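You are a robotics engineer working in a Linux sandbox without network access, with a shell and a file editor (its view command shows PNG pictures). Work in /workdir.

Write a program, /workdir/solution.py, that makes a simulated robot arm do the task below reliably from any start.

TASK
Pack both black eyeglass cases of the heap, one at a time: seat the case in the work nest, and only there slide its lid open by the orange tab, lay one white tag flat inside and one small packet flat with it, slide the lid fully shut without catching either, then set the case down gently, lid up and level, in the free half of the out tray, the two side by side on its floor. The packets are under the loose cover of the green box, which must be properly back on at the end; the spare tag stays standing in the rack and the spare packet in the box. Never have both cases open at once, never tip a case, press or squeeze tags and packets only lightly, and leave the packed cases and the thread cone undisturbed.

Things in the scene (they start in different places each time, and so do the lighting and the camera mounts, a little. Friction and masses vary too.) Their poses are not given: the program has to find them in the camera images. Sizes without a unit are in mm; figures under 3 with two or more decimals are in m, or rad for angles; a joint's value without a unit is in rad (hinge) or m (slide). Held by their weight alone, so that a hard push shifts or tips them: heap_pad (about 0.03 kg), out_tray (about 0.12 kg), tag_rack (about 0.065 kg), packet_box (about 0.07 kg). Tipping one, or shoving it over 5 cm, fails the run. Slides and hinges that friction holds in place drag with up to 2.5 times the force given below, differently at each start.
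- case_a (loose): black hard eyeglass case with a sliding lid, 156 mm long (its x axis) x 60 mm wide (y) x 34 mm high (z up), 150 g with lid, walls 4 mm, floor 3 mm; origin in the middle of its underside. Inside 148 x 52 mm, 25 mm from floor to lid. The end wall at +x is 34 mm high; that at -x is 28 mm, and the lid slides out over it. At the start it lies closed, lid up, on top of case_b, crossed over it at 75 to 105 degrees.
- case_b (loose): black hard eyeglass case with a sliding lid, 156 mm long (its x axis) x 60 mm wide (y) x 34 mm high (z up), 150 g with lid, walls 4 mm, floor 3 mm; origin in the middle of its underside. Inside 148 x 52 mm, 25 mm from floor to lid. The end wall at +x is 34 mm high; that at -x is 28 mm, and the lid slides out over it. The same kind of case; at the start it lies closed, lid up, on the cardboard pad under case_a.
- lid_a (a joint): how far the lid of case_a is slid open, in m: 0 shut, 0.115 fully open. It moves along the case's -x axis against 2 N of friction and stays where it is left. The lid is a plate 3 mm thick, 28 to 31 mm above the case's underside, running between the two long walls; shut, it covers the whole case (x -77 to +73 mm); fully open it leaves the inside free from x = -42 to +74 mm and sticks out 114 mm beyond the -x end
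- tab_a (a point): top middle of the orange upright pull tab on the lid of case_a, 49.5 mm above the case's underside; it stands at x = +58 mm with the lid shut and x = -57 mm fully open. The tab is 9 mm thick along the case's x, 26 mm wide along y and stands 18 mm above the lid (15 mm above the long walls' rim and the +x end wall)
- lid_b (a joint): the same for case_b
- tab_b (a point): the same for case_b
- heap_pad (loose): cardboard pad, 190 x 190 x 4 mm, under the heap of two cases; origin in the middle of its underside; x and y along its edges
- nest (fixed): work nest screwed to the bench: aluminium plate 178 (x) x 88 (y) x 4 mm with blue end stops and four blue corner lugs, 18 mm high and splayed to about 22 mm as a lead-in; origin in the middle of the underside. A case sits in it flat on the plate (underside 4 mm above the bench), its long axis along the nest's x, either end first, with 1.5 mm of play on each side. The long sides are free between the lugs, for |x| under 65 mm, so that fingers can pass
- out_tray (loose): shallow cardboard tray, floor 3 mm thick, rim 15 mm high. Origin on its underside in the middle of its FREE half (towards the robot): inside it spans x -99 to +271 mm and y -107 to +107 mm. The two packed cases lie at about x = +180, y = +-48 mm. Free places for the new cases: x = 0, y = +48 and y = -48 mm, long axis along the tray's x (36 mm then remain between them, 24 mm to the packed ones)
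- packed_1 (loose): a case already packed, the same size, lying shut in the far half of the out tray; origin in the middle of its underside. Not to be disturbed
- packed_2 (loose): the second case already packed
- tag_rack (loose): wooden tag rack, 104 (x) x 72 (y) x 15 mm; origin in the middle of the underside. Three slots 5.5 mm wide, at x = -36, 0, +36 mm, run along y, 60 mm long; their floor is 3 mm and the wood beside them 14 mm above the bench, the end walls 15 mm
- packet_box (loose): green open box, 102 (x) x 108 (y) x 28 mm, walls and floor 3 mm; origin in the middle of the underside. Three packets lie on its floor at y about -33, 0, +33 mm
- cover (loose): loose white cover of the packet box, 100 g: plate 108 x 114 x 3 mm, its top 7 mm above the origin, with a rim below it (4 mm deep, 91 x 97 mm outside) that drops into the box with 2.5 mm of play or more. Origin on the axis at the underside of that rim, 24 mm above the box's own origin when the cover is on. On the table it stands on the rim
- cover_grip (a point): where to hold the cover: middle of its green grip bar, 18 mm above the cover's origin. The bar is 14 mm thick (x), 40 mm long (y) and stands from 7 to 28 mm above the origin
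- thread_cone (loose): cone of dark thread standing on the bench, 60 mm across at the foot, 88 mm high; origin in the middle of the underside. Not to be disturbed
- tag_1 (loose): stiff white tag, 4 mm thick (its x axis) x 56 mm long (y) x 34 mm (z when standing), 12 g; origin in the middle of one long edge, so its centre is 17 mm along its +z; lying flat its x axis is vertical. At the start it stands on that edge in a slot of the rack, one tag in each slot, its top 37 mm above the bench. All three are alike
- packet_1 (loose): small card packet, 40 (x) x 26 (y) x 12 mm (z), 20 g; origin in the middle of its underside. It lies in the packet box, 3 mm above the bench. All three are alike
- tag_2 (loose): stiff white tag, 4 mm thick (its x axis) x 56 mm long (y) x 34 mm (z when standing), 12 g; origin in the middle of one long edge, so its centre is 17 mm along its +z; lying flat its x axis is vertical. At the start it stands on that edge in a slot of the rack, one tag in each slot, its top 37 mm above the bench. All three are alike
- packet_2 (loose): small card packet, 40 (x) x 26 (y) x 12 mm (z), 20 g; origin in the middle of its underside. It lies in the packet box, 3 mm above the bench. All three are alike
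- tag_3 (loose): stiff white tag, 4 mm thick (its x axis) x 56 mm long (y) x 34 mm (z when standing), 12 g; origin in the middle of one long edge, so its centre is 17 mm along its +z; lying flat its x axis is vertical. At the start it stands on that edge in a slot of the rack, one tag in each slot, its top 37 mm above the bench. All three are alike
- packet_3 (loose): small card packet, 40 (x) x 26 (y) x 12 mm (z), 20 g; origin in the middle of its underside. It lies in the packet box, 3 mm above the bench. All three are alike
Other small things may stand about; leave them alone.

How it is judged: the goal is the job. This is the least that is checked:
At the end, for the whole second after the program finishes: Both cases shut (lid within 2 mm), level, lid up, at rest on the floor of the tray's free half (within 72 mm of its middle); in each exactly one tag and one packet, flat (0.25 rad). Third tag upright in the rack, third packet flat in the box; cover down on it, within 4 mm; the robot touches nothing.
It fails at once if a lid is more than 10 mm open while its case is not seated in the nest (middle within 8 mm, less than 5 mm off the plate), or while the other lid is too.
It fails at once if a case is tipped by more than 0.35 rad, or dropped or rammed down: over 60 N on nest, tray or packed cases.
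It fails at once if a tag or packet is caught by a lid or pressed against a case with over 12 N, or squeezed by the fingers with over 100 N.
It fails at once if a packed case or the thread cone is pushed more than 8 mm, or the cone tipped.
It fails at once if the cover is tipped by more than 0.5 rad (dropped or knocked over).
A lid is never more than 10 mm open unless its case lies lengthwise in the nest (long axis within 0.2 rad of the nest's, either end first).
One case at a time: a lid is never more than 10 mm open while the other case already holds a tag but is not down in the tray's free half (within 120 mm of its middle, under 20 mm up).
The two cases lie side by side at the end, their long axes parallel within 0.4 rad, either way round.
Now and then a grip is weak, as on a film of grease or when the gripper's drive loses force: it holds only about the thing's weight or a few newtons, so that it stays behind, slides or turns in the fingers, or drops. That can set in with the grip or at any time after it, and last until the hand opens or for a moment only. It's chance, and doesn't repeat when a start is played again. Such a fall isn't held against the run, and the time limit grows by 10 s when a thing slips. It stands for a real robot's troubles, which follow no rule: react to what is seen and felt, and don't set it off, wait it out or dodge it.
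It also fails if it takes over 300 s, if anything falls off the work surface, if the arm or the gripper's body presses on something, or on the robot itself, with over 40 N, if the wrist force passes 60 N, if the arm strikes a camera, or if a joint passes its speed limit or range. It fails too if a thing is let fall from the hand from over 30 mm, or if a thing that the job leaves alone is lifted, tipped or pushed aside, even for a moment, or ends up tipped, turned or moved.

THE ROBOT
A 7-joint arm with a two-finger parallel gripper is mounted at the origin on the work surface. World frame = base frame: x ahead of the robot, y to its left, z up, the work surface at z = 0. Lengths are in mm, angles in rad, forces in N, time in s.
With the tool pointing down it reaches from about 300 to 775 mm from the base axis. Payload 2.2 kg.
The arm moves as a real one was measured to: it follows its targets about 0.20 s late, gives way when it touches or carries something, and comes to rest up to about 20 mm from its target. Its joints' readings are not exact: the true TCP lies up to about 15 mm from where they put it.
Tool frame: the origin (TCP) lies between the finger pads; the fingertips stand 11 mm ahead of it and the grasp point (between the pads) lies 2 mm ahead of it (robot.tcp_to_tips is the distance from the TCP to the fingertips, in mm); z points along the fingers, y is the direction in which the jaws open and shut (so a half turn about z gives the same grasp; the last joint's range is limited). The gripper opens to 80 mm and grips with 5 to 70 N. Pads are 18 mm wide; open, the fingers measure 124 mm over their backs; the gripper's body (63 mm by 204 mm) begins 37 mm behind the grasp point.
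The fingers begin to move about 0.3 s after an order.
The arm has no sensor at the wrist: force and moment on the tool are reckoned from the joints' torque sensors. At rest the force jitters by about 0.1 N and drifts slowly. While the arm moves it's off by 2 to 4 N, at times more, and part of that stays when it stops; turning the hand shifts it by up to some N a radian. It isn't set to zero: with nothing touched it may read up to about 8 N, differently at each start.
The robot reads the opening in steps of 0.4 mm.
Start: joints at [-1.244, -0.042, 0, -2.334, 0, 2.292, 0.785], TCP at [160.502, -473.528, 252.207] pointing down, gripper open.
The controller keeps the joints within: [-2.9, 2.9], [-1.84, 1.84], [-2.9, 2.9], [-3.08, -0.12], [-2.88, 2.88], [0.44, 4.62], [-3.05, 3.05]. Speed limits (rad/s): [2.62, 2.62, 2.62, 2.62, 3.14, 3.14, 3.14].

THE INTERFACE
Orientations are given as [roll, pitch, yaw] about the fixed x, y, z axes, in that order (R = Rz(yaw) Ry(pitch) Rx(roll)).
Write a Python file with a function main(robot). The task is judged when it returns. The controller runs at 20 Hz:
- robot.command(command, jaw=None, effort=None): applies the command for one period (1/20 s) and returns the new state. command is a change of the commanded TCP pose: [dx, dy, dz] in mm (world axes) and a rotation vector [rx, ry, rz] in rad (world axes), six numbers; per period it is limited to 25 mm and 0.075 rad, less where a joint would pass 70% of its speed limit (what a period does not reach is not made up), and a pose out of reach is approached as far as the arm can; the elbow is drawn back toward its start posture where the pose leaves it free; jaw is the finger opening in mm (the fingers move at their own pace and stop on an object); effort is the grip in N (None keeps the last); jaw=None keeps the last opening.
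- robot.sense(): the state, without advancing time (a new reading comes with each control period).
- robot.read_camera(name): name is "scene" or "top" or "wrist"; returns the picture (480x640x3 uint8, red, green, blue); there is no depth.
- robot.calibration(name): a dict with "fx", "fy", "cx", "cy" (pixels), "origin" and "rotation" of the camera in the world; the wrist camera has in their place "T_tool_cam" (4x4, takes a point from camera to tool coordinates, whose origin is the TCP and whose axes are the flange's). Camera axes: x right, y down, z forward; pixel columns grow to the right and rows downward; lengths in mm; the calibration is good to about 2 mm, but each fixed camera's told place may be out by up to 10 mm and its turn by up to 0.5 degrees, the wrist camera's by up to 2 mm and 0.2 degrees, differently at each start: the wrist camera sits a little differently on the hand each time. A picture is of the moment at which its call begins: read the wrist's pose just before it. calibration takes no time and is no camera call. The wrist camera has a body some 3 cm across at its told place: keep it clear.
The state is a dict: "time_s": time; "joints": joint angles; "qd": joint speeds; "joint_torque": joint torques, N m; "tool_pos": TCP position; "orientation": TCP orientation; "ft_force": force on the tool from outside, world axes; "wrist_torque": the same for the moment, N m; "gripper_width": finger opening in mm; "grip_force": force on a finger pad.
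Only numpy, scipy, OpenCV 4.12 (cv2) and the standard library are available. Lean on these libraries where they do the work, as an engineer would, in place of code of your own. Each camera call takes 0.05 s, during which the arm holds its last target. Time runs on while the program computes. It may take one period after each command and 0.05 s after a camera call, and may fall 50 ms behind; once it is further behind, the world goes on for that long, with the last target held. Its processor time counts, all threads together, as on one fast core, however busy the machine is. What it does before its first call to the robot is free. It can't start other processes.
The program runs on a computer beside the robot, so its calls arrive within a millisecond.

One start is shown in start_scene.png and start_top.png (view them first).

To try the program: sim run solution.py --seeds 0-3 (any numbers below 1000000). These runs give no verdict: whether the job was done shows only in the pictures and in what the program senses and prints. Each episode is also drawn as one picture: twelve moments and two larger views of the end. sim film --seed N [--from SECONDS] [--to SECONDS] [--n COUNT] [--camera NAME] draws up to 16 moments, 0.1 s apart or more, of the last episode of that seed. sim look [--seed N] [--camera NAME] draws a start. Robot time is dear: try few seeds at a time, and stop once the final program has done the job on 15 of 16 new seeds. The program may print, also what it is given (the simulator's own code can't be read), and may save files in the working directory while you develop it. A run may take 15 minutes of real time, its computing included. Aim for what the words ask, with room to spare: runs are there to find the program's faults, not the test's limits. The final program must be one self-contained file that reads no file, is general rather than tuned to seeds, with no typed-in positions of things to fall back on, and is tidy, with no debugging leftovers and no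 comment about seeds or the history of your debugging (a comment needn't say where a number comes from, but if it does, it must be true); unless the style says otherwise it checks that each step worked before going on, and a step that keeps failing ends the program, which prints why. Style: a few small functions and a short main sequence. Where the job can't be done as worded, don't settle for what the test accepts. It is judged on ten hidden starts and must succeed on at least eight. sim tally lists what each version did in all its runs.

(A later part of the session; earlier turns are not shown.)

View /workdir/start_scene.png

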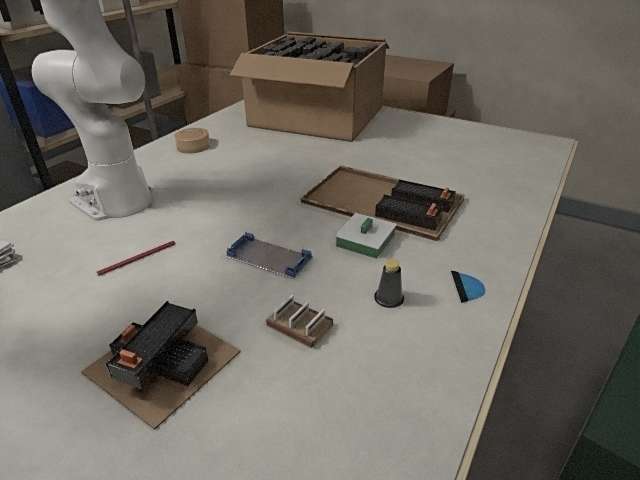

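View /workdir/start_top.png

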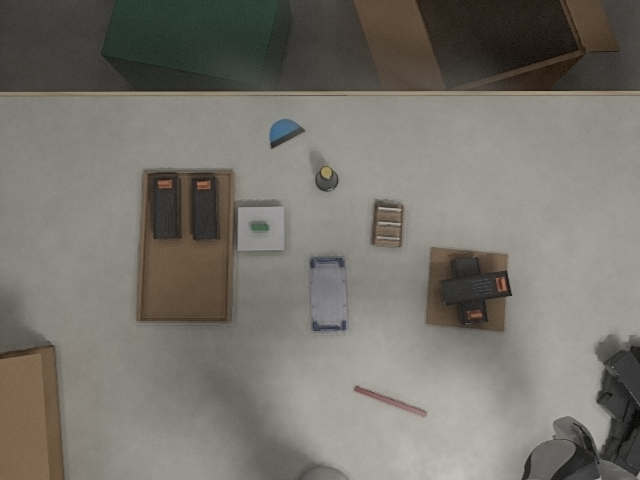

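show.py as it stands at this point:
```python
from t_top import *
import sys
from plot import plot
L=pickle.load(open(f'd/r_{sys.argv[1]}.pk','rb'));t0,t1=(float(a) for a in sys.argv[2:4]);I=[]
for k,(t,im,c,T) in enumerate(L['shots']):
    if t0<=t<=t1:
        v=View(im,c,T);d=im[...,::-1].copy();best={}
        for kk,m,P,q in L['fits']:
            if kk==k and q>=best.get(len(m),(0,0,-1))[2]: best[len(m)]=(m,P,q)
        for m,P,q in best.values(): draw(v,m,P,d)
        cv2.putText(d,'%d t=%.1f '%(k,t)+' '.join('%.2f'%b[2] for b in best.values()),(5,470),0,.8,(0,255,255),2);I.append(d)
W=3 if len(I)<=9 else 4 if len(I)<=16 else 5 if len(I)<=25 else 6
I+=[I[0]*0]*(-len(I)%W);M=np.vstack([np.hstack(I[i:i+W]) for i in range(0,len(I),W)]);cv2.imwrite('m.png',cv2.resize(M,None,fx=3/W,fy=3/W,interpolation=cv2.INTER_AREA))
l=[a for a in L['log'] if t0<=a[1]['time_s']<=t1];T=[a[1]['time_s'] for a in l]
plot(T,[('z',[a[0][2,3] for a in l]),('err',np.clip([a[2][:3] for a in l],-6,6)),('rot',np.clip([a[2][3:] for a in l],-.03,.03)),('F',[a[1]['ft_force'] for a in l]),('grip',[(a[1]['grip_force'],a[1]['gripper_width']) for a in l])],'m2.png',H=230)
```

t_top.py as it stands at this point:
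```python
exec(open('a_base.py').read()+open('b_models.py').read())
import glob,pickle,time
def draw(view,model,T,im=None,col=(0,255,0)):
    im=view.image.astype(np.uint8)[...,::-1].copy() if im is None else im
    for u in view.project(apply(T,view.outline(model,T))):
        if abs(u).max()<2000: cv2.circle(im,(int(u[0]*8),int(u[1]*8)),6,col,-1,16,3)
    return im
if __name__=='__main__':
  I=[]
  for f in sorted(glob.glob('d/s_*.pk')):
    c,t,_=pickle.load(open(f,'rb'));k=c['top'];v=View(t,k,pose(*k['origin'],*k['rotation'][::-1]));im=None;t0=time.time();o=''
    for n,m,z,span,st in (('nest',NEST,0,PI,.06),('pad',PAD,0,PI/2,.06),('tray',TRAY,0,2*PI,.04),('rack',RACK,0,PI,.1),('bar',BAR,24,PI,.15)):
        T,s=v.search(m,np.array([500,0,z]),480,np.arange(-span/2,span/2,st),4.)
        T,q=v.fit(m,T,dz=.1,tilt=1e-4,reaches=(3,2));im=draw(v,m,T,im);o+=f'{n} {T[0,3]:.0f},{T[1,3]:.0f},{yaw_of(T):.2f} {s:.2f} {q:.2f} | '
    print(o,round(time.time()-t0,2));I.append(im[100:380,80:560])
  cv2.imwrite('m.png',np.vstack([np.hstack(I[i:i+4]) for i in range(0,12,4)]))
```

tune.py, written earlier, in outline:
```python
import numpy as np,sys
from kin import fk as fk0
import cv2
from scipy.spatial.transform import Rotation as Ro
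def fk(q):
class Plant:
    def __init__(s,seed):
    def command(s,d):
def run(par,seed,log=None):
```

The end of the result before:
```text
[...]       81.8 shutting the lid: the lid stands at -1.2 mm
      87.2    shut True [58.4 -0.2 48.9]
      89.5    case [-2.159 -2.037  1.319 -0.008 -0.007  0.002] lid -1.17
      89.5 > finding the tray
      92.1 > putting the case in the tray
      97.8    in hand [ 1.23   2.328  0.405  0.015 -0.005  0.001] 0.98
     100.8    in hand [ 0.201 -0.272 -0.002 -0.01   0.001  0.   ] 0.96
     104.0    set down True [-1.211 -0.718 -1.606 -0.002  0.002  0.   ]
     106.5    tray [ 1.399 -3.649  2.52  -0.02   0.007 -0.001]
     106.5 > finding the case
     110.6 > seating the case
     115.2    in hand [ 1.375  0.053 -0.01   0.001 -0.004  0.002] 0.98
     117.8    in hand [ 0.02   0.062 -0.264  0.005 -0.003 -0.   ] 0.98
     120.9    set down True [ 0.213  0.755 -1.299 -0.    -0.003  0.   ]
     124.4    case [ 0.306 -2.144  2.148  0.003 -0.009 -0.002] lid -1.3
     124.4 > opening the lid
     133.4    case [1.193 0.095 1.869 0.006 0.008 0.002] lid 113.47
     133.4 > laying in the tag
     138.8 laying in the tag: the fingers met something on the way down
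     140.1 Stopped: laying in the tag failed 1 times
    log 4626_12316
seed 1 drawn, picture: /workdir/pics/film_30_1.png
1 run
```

```bash
cd /workdir; python3 show.py 4626_12316 25 82; cp m.png m3.png;  python3 show.py 4626_12316 25 141
```

View /workdir/m3.png

View /workdir/m2.png

```bash
cd /workdir; sim film --seed 1 --from 137.5 --to 139.3 --n 4
```

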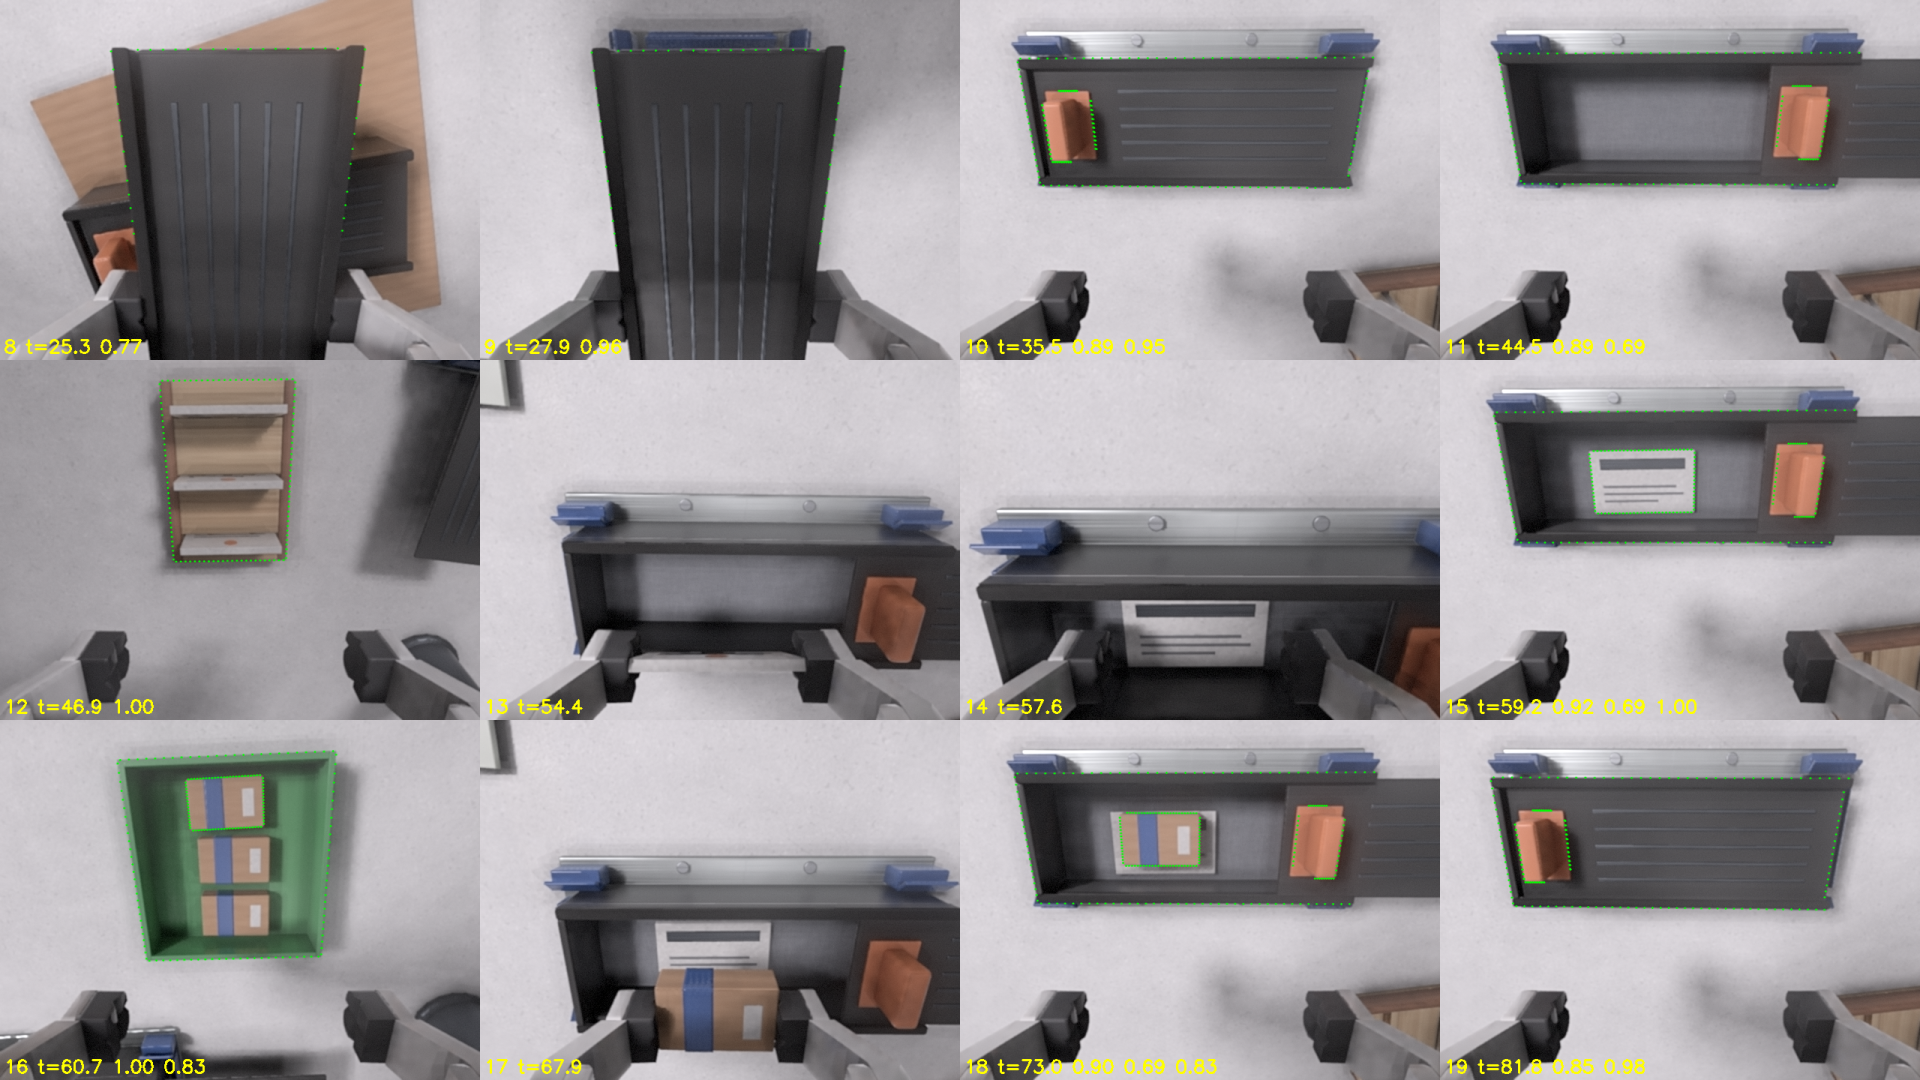

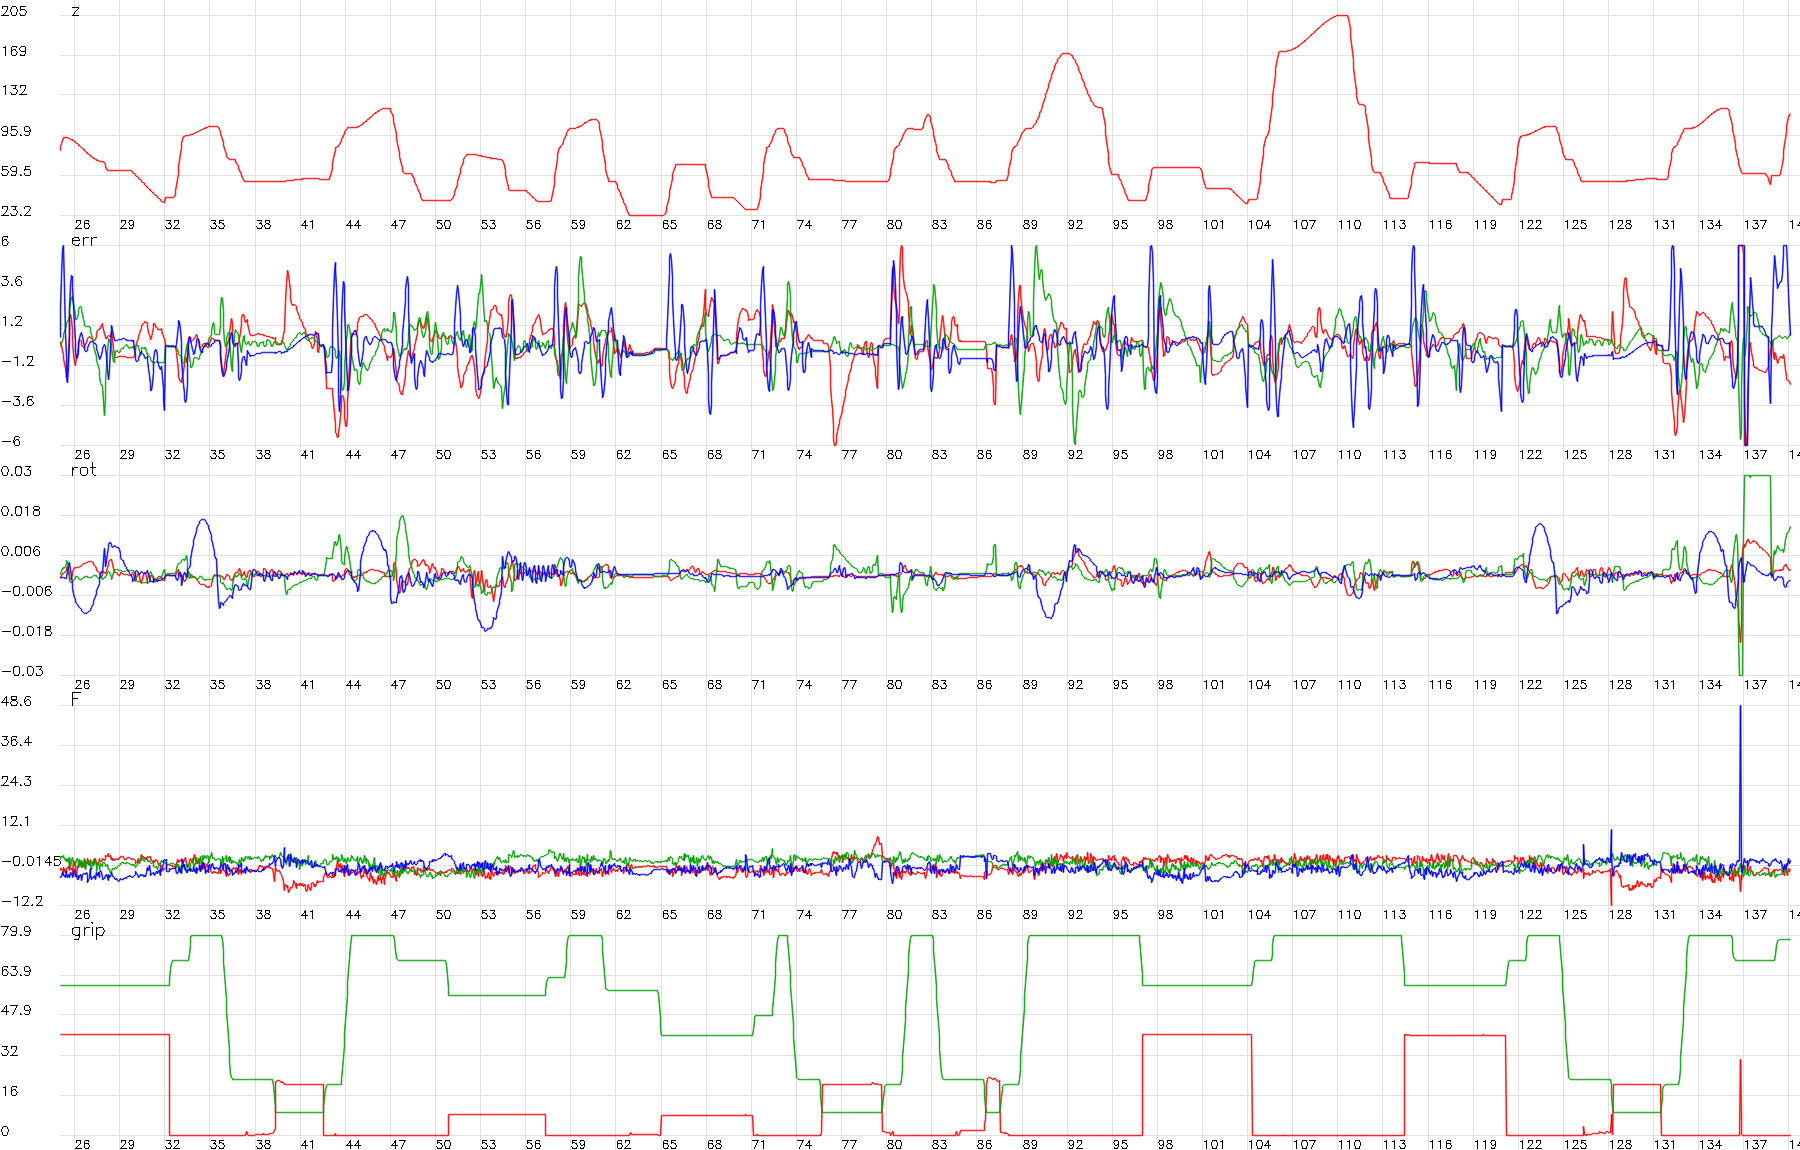

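```text
picture: /workdir/pics/part_0_1.png
```

```bash
cd /workdir; python3 -c "
from t_top import *
np.set_printoptions(precision=2,suppress=True,linewidth=190)
L=pickle.load(open('d/r_4626_12316.pk','rb'))
for g,s,e,h in L['log']:
    if 135.9<s['time_s']<137.2: print(round(s['time_s'],2),coordinates(g),e,s['qd'],s['ft_force'][2].round())
"
```

```text
135.92 [ 699.54 -154.86  119.79    3.2    -0.      0.  ] [-0.73  0.8   0.11 -0.    0.   -0.  ] [ 0.    0.   -0.   -0.    0.   -0.   -0.08] -3.0
135.97 [ 698.72 -154.9   118.68    3.2    -0.02    0.  ] [-0.74  0.76  0.11 -0.    0.   -0.01] [ 0.01 -0.   -0.02  0.01 -0.   -0.02 -0.  ] -3.0
136.02 [ 697.41 -154.96  116.92    3.2    -0.03    0.  ] [-0.72  0.73  0.12 -0.    0.   -0.01] [ 0.07  0.04 -0.09  0.12 -0.   -0.25 -0.  ] -3.0
136.07 [ 695.69 -155.04  114.58    3.2    -0.06    0.  ] [-0.39  1.02 -0.15  0.    0.   -0.01] [ 0.13  0.1  -0.15  0.25 -0.   -0.45 -0.  ] -1.0
136.12 [ 693.59 -155.14  111.75    3.2    -0.09    0.  ] [ 0.06  1.71 -0.76  0.   -0.   -0.01] [ 0.16  0.18 -0.16  0.36  0.   -0.59 -0.  ] 0.0
136.17 [ 691.19 -155.26  108.5     3.2    -0.12    0.  ] [ 0.27  2.33 -1.47  0.   -0.   -0.01] [ 0.18  0.25 -0.16  0.46  0.   -0.68 -0.  ] -2.0
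136.22 [ 688.53 -155.39  104.9     3.2    -0.16    0.  ] [-0.05  2.55 -2.11  0.   -0.   -0.01] [ 0.19  0.32 -0.16  0.54  0.   -0.77 -0.  ] -0.0
136.27 [ 685.67 -155.52  101.04    3.2    -0.2     0.  ] [-0.67  2.33 -2.5   0.    0.   -0.01] [ 0.2   0.38 -0.17  0.62  0.   -0.88 -0.  ] 1.0
136.32 [ 682.68 -155.67   96.98    3.2    -0.25    0.  ] [-1.27  1.82 -2.59  0.    0.01 -0.01] [ 0.21  0.45 -0.18  0.72  0.   -1.   -0.  ] 0.0
136.37 [ 679.6  -155.81   92.82    3.19   -0.29    0.01] [-1.61  1.26 -2.42 -0.    0.01 -0.01] [ 0.22  0.52 -0.2   0.83 -0.   -1.1   0.  ] -0.0
136.42 [ 676.49 -155.96   88.61    3.19   -0.34    0.01] [-1.75  0.79 -2.15 -0.    0.01 -0.01] [ 0.23  0.6  -0.21  0.94  0.   -1.18 -0.  ] -0.0
136.47 [ 673.4  -156.11   84.44    3.19   -0.38    0.01] [-1.84  0.51 -1.91 -0.01  0.01 -0.01] [ 0.22  0.67 -0.21  1.05  0.   -1.24 -0.  ] -0.0
136.52 [ 670.41 -156.25   80.39    3.19   -0.43    0.01] [-2.02  0.4  -1.74 -0.01  0.01 -0.01] [ 0.22  0.73 -0.21  1.1  -0.   -1.36 -0.01] 1.0
136.57 [ 667.55 -156.39   76.53    3.19   -0.47    0.01] [-1.44  0.18 -1.07 -0.01  0.01 -0.  ] [ 0.21  0.8  -0.19  1.07 -0.02 -1.42 -0.01] 1.0
136.62 [ 664.89 -156.51   72.93    3.19   -0.51    0.01] [ 1.56 -0.6   1.45 -0.01 -0.   -0.  ] [ 0.19  0.88 -0.16  1.01 -0.04 -1.35 -0.01] 1.0
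136.67 [ 662.49 -156.63   69.68    3.19   -0.54    0.01] [ 6.88 -2.05  6.82 -0.01 -0.02  0.  ] [ 0.17  0.96 -0.15  0.97 -0.03 -1.19 -0.02] 1.0
136.72 [ 660.4  -156.73   66.85    3.19   -0.57    0.01] [13.24 -3.97 15.29 -0.02 -0.04  0.  ] [ 0.18  1.01 -0.22  0.95 -0.   -1.05 -0.08] 1.0
136.77 [ 658.67 -156.81   64.51    3.19   -0.6     0.01] [20.16 -5.69 26.19 -0.02 -0.06  0.  ] [ 0.29  0.8  -0.41  1.37  0.01 -1.26  0.19] 49.0
136.82 [ 657.37 -156.87   62.75    3.19   -0.61    0.01] [26.43 -5.13 35.22 -0.01 -0.08  0.01] [ 0.22  0.62 -0.39  1.14  0.11 -0.58 -0.08] -1.0
136.87 [ 656.54 -156.91   61.64    3.19   -0.63    0.01] [24.56 -2.59 31.61 -0.   -0.07  0.  ] [ 0.06  0.47 -0.1   1.13 -0.04 -0.18 -0.1 ] -2.0
136.92 [ 656.26 -156.93   61.25    3.19   -0.63    0.01] [16.97 -0.41 27.03  0.01 -0.04  0.  ] [-0.02  0.25  0.13  1.02 -0.07 -0.21 -0.02] -2.0
136.97 [ 656.26 -156.93   61.25    3.19   -0.63    0.01] [ 5.5   0.44 18.77  0.01  0.01 -0.  ] [-0.01  0.04  0.1   0.68 -0.02 -0.37 -0.  ] 0.0
137.02 [ 656.26 -156.93   61.25    3.19   -0.63    0.01] [-2.8  -0.03  7.13  0.01  0.04 -0.  ] [-0.01 -0.09  0.06  0.3  -0.02 -0.3  -0.  ] 2.0
137.07 [ 656.26 -156.93   61.25    3.19   -0.63    0.01] [-6.86 -0.7  -3.29  0.01  0.06 -0.  ] [-0.01 -0.07 -0.    0.08 -0.03 -0.22 -0.  ] 2.0
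137.12 [ 656.26 -156.93   61.25    3.19   -0.63    0.01] [-7.46 -0.43 -9.88  0.01  0.06  0.  ] [-0.03  0.02 -0.    0.02 -0.02 -0.1  -0.  ] 1.0
137.17 [ 656.26 -156.93   61.25    3.19   -0.63    0.01] [ -6.48   0.51 -11.99   0.01   0.05   0.  ] [-0.03  0.1   0.    0.   -0.03  0.01  0.  ] 1.0
```

```bash
cd /workdir; cat > t_lean.py <<'E'
exec(open('a_base.py').read())
from tune import Plant,fk,Ro
import sys
np.set_printoptions(precision=2,suppress=True,linewidth=190)
class R:
    def __init__(s): s.p=Plant(0);s.t=0;s.vm=np.zeros(7)
    def sense(s):
        p,R,_=fk(s.p.q);return dict(joints=s.p.q.copy(),qd=s.p.v.copy(),tool_pos=p*1e3,orientation=Ro.from_matrix(R).as_euler('xyz'),gripper_width=80,ft_force=np.zeros(3),time_s=s.t)
    def command(s,c,jaw,effort):
        q=s.p.qc.copy();s.p.command(c*SI);s.vm=np.maximum(s.vm,abs(s.p.qc-q)*20);s.t+=.05;return s.sense()
for x,y,yaw in ((630,160,-.2),(630,160,.2),(690,160,-.2),(690,-160,.2),(660,-150,0),(625,-140,.2)):
    r=R();a=Arm(r);T=pose(x,y,5,yaw);a.move(T@pose(-45,0,115));a.settle();E=[];r.vm*=0
    u=lambda:E.append(norm(a.error[:3]))
    H=T@pose(0,0,32,pitch=-.6);a.move(raised(H,24),until=u);a.settle();q1=r.p.q.copy();e1=max(E);E=[];a.move(H,35,until=u);a.wait(30);q2=r.p.q.copy();a.move(raised(H,42),60,until=u);e2=max(E);E=[]
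    a.move(pose(510,0,75,1.57),220,until=u);a.wait(20)
    print(x,y,yaw,q1,q2,'\n   ',r.p.q,'v',r.vm,round(e1,1),round(e2,1),round(max(E),1))
E
python3 t_lean.py
```

```text
630 160 -0.2 [ 0.82  0.78 -0.6  -2.1  -0.36  3.29  1.82] [ 0.81  0.84 -0.58 -2.08 -0.23  3.33  1.73] 
    [-0.64  0.45  0.58 -2.33 -0.53  2.65 -0.41] v [1.99 0.83 1.73 0.7  0.86 1.21 1.61] 2.2 1.4 4.2
630 160 0.2 [ 0.35  0.69 -0.12 -2.14 -0.13  3.43  1.  ] [ 0.35  0.76 -0.12 -2.11 -0.09  3.47  0.97] 
    [-0.58  0.43  0.53 -2.33 -0.48  2.66 -0.44] v [1.46 0.74 1.19 0.73 0.75 1.44 1.28] 2.8 1.0 2.9
690 160 -0.2 [ 0.64  0.84 -0.46 -1.88 -0.31  3.18  1.7 ] [ 0.64  0.9  -0.47 -1.86 -0.31  3.21  1.73] 
    [-0.62  0.44  0.57 -2.33 -0.52  2.65 -0.42] v [1.55 0.81 1.41 0.72 0.56 1.23 1.62] 2.0 1.4 3.3
690 -160 0.2 [-0.64  0.84  0.46 -1.88  0.31  3.18 -0.13] [-0.64  0.9   0.47 -1.86  0.31  3.21 -0.16] 
    [-0.26  0.37  0.24 -2.35 -0.21  2.71 -0.64] v [0.87 0.71 0.96 0.61 0.56 1.22 0.8 ] 2.0 1.7 2.3
660 -150 0 [-0.53  0.76  0.34 -2.03  0.21  3.34  0.23] [-0.53  0.82  0.32 -2.01  0.12  3.37  0.29] 
    [-0.47  0.4   0.43 -2.34 -0.38  2.68 -0.52] v [0.71 0.69 0.82 0.6  0.47 1.36 0.67] 2.2 1.1 1.8
625 -140 0.2 [-0.8   0.76  0.6  -2.14  0.33  3.33 -0.2 ] [-0.78  0.83  0.56 -2.12  0.16  3.36 -0.06] 
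    [-0.44  0.4   0.4  -2.34 -0.35  2.69 -0.53] v [1.21 0.77 1.33 0.57 0.76 1.24 0.94] 2.5 1.4 1.6
```

```bash
cd /workdir; python3 -c "
from t_top import *
np.set_printoptions(precision=2,suppress=True,linewidth=190)
L=pickle.load(open('d/r_4626_12316.pk','rb'))
best={}
for k,m,P,q in L['fits']:
    if q>=best.get((k,len(m)),(0,-1))[1]: best[k,len(m)]=(P,q)
for (k,n),(P,q) in best.items():
    if k>0: print(k,round(L['shots'][k][0],1),n,P[:3,3],difference(P,level(P))[3:5].round(3).tolist(),round(q,2))
for g,s,e,h in L['log']:
    if 125.9<s['time_s']<126.9 or 127.9<s['time_s']<128.5 or 120.3<s['time_s']<121 or 62.3<s['time_s']<63.3: print(round(s['time_s'],2),g[:3,3],s['tool_pos'],s['ft_force'],round(s['grip_force'],1),round(s['gripper_width'],1))
"
```

```text
1 0.7 36 [-1.08 -0.24  2.17] [0.0, 0.0] 0.86
2 4.5 184 [505.22  -1.18   5.36] [-0.002, -0.014] 0.74
3 5.5 184 [504.57  -0.42   4.97] [-0.01, -0.017] 0.8
4 7.1 172 [659.78 153.9   30.81] [-0.01, -0.019] 0.86
5 17.0 172 [363.   161.82   3.41] [0.001, -0.021] 0.95
6 20.0 157 [ 483.81 -361.12   42.05] [-0.01, -0.003] 0.82
7 21.9 157 [ 485.43 -360.51   44.16] [-0.004, -0.002] 0.8
8 25.3 43 [ 486.69 -359.97   55.83] [-0.022, 0.014] 0.77
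9 27.9 45 [503.41   0.66  40.4 ] [-0.018, -0.025] 0.96
10 35.5 157 [504.65  -2.25   7.48] [-0.002, -0.028] 0.89
10 35.5 42 [445.53   3.53   5.81] [0.0, 0.0] 0.95
11 44.5 98 [505.73  -0.37   6.78] [-0.003, -0.011] 0.89
11 44.5 42 [560.39  -4.96   7.44] [0.0, 0.0] 0.69
12 46.9 116 [ 654.89 -157.3     5.19] [-0.006, -0.016] 1.0
15 59.2 98 [505.67  -0.23   6.74] [-0.004, -0.014] 0.92
15 59.2 42 [560.31  -4.76   7.51] [0.0, 0.0] 0.69
15 59.2 86 [488.16  -3.45  10.32] [0.001, 0.001] 1.0
16 60.7 104 [659.93 154.16   6.21] [-0.005, -0.015] 1.0
16 60.7 82 [662.58 186.29   9.19] [-0.0, -0.0] 0.83
18 73.0 98 [505.62  -0.37   6.63] [-0.005, -0.011] 0.9
18 73.0 42 [560.39  -4.93   7.27] [0.0, 0.0] 0.69
18 73.0 82 [487.9   -0.26  13.02] [-0.01, 0.003] 0.83
19 81.8 157 [502.51  -2.41   6.32] [-0.015, -0.022] 0.85
19 81.8 42 [443.9    3.69   5.3 ] [0.0, 0.0] 0.98
20 89.5 157 [502.41  -2.46   6.29] [-0.018, -0.025] 0.8
20 89.5 42 [443.56   3.64   4.77] [0.0, 0.0] 1.0
21 92.1 304 [509.54 376.47   7.03] [0.002, -0.021] 1.0
22 94.3 157 [501.64  -0.85   6.57] [-0.004, -0.017] 0.78
23 97.8 43 [505.42   0.68  33.04] [0.01, -0.027] 0.98
24 100.8 45 [510.1  424.08  36.7 ] [-0.008, -0.022] 0.96
25 106.4 304 [509.56 376.43   7.05] [0.002, -0.021] 1.0
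25 106.4 157 [511.12 420.78  12.66] [-0.019, -0.015] 0.51
26 110.5 157 [ 488.6  -365.45    9.04] [-0.002, -0.017] 1.0
27 111.7 157 [ 488.93 -364.      8.74] [-0.007, -0.006] 0.99
28 115.2 43 [ 492.84 -365.85   37.55] [-0.01, -0.013] 0.98
29 117.8 45 [503.73  -0.69  40.45] [-0.006, -0.02] 0.98
30 124.4 157 [504.87  -2.57   7.12] [-0.007, -0.026] 0.93
30 124.4 42 [445.89   3.35   5.55] [0.0, 0.0] 0.98
31 133.4 98 [505.76  -0.32   6.84] [-0.004, -0.01] 0.91
31 133.4 42 [561.04  -4.88   7.4 ] [0.0, 0.0] 0.69
32 135.9 116 [ 656.9  -157.19    5.28] [-0.008, -0.02] 1.0
62.33 [662.58 186.29  41.52] [663.13 186.82  45.68] [-1.14  1.22 -1.15] 0.0 57.9
62.38 [662.58 186.29  39.86] [662.78 186.73  43.32] [-2.08  1.05 -2.05] 0.0 57.9
62.43 [662.58 186.29  38.19] [662.45 186.65  41.14] [-1.69  0.76 -1.64] 0.0 57.9
62.48 [662.58 186.29  36.52] [662.35 186.62  39.29] [-1.39  1.28 -1.37] 0.0 57.9
62.53 [662.58 186.29  34.86] [662.55 186.68  37.79] [-2.54  0.74 -0.72] 0.0 57.9
62.58 [662.58 186.29  33.19] [662.91 186.78  36.5 ] [-1.75  0.47 -0.74] 0.0 57.9
62.63 [662.58 186.29  31.52] [663.22 186.88  35.24] [-1.4   2.35 -1.17] 0.0 57.9
62.68 [662.58 186.29  29.86] [663.33 186.91  33.87] [-1.76  1.33 -0.46] 0.0 57.9
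62.73 [662.58 186.29  28.19] [663.15 186.87  32.3 ] [-0.05  0.33 -2.13] 0.0 57.9
62.78 [662.58 186.29  26.52] [662.86 186.79  30.57] [ 0.36 -0.09 -1.38] 0.0 57.9
62.83 [662.58 186.29  24.86] [662.59 186.72  28.77] [ 0.08 -0.07 -1.86] 0.0 57.9
62.88 [662.58 186.29  23.19] [662.55 186.71  26.99] [-1.18  1.91 -2.91] 0.0 57.9
62.93 [662.58 186.29  23.19] [662.73 186.77  25.28] [-1.66  2.16 -2.81] 0.0 57.9
62.98 [662.58 186.29  23.19] [662.92 186.82  23.74] [-0.47  1.71 -1.08] 1.1 57.9
63.03 [662.58 186.29  23.19] [662.94 186.83  23.57] [ 0.19  1.39 -1.8 ] 0.2 57.9
63.08 [662.58 186.29  23.19] [663.06 186.86  23.81] [-1.18  1.16 -2.23] 0.1 57.9
63.13 [662.58 186.29  23.19] [663.07 186.86  23.82] [-1.17  1.07 -2.83] 0.1 57.9
63.18 [662.58 186.29  23.19] [663.08 186.87  23.82] [-1.06  1.78 -2.62] 0.1 57.9
63.23 [662.58 186.29  23.19] [663.08 186.87  23.82] [-0.82  1.66 -2.55] 0.1 57.9
63.28 [662.58 186.29  23.19] [663.08 186.87  23.82] [-0.75  1.58 -2.78] 0.1 57.9
120.32 [502.78   0.26  38.88] [502.41   1.04  41.21] [ 2.04 -0.19 -1.42] 39.9 59.8
120.37 [502.78   0.26  38.19] [502.38   1.06  40.59] [ 0.75  0.04 -1.48] 39.9 59.8
120.42 [502.78   0.26  37.5 ] [502.34   1.06  39.92] [ 1.29 -0.04 -1.13] 39.9 59.8
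120.47 [502.78   0.26  36.81] [502.33   1.04  39.23] [ 0.68  0.09 -0.7 ] 39.9 59.8
120.52 [502.78   0.26  36.12] [502.36   1.04  38.52] [ 0.51  0.41 -1.35] 39.9 59.8
120.57 [502.78   0.26  35.43] [502.4    1.04  37.81] [-0.16  0.03 -2.28] 39.9 59.8
120.62 [502.78   0.26  34.74] [502.54   1.02  37.37] [-0.92  0.77 -1.17] 39.9 59.8
120.67 [502.78   0.26  34.04] [502.76   1.01  37.38] [-1.32  0.32  0.39] 39.9 59.8
120.72 [502.78   0.26  33.35] [502.82   1.    37.39] [-0.98  0.39 -0.33] 39.9 59.8
120.77 [502.78   0.26  32.66] [502.84   1.01  37.38] [-0.55  0.    0.2 ] 39.9 59.8
120.82 [502.78   0.26  32.66] [502.9    1.02  37.36] [-0.52 -0.17  0.82] 39.9 59.8
120.87 [502.78   0.26  32.66] [502.99   1.02  37.36] [-0.16  0.03  0.99] 39.9 59.8
120.92 [502.99   1.02  37.36] [503.01   1.01  37.37] [-0.17  0.19  0.92] 39.9 59.8
120.97 [502.99   1.02  37.36] [503.01   1.02  37.37] [-0.33  0.2   1.14] 39.9 59.8
125.92 [444.61   3.35  63.53] [443.88   3.56  68.86] [-2.24  1.47 -0.83] 0.0 22.0
125.97 [444.61   3.35  61.86] [443.42   3.81  66.82] [-2.19  1.7  -1.26] 0.0 22.0
126.02 [444.61   3.35  60.19] [443.01   3.71  64.73] [-1.43  2.   -0.38] 0.0 22.0
126.07 [444.61   3.35  58.53] [442.8    3.24  62.73] [-0.91  1.89 -0.59] 0.0 22.0
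126.12 [444.61   3.35  56.86] [442.78   2.8   60.88] [-0.93  1.44 -1.76] 0.0 22.0
126.17 [444.61   3.35  55.19] [442.91   2.7   59.21] [-1.02  0.87 -1.88] 0.0 22.0
126.22 [444.61   3.35  53.53] [443.08   3.05  57.67] [-2.17  0.83 -1.  ] 0.0 22.0
126.27 [444.61   3.35  53.53] [443.23   3.33  56.21] [-1.34  0.06 -0.83] 0.0 22.0
126.32 [444.61   3.35  53.53] [443.21   3.39  54.78] [-1.09 -0.2   0.59] 0.0 22.0
126.37 [444.61   3.35  53.53] [443.15   3.31  54.01] [-4.2   1.36  6.31] 3.5 22.0
126.42 [444.61   3.35  53.53] [443.54   3.21  54.18] [-2.31  1.69  0.22] 0.1 22.0
126.47 [444.61   3.35  53.53] [443.86   3.1   54.29] [-2.57  0.83  0.43] 0.0 22.0
126.52 [444.61   3.35  53.53] [444.08   3.21  54.33] [-2.52  1.36  0.22] 0.0 22.0
126.57 [444.61   3.35  53.53] [444.12   3.24  54.28] [-2.91  1.42  0.25] 0.0 22.0
126.62 [444.61   3.35  53.53] [444.08   3.23  54.21] [-2.79  1.46  0.41] 0.3 22.0
126.67 [444.61   3.35  53.53] [444.09   3.1   54.21] [-2.41  1.09 -0.04] 0.3 22.0
126.72 [444.61   3.35  53.53] [444.1    2.98  54.21] [-3.07  0.67 -0.64] 0.3 22.0
126.77 [444.61   3.35  53.53] [444.1    3.01  54.22] [-2.94  0.2  -0.81] 0.3 22.0
126.82 [444.61   3.35  53.53] [444.1    3.04  54.21] [-2.89 -0.13 -0.79] 0.2 22.0
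126.87 [444.61   3.35  53.53] [444.09   3.02  54.2 ] [-2.71  0.56 -0.65] 0.4 22.0
127.92 [444.61   3.35  53.53] [444.28   3.19  54.12] [-1.99  1.15  2.2 ] 1.5 22.0
127.97 [444.61   3.35  53.53] [444.33   3.35  54.15] [-1.82  1.17  1.48] 1.2 22.0
128.02 [444.61   3.35  53.53] [444.34   3.33  54.15] [-1.68  1.82  1.29] 1.2 22.0
128.07 [444.61   3.35  53.53] [444.35   3.25  54.15] [-1.93  1.82  0.74] 1.2 22.0
128.12 [444.61   3.35  53.53] [444.36   3.09  54.15] [-1.22  1.39  0.65] 1.0 22.0
128.17 [444.61   3.35  53.53] [444.09   2.97  54.02] [-12.17   3.23  10.81] 6.2 20.1
128.22 [444.61   3.35  53.53] [442.61   3.22  53.92] [-3.44  2.67  3.82] 8.3 15.8
128.27 [444.61   3.35  53.53] [443.55   3.38  54.37] [-2.71  3.41 -3.07] 0.1 11.2
128.32 [444.61   3.35  53.53] [444.33   3.44  54.36] [-3.37  2.39 -2.08] 20.0 8.9
128.37 [444.61   3.35  53.53] [444.86   3.46  54.31] [-3.04  1.68 -0.35] 20.2 8.9
128.42 [444.61   3.35  53.53] [445.1    3.5   54.32] [-2.28  1.28 -0.36] 20.3 8.9
128.47 [444.61   3.35  53.53] [445.09   3.54  54.31] [-1.86  1.68 -0.41] 20.4 8.9
```

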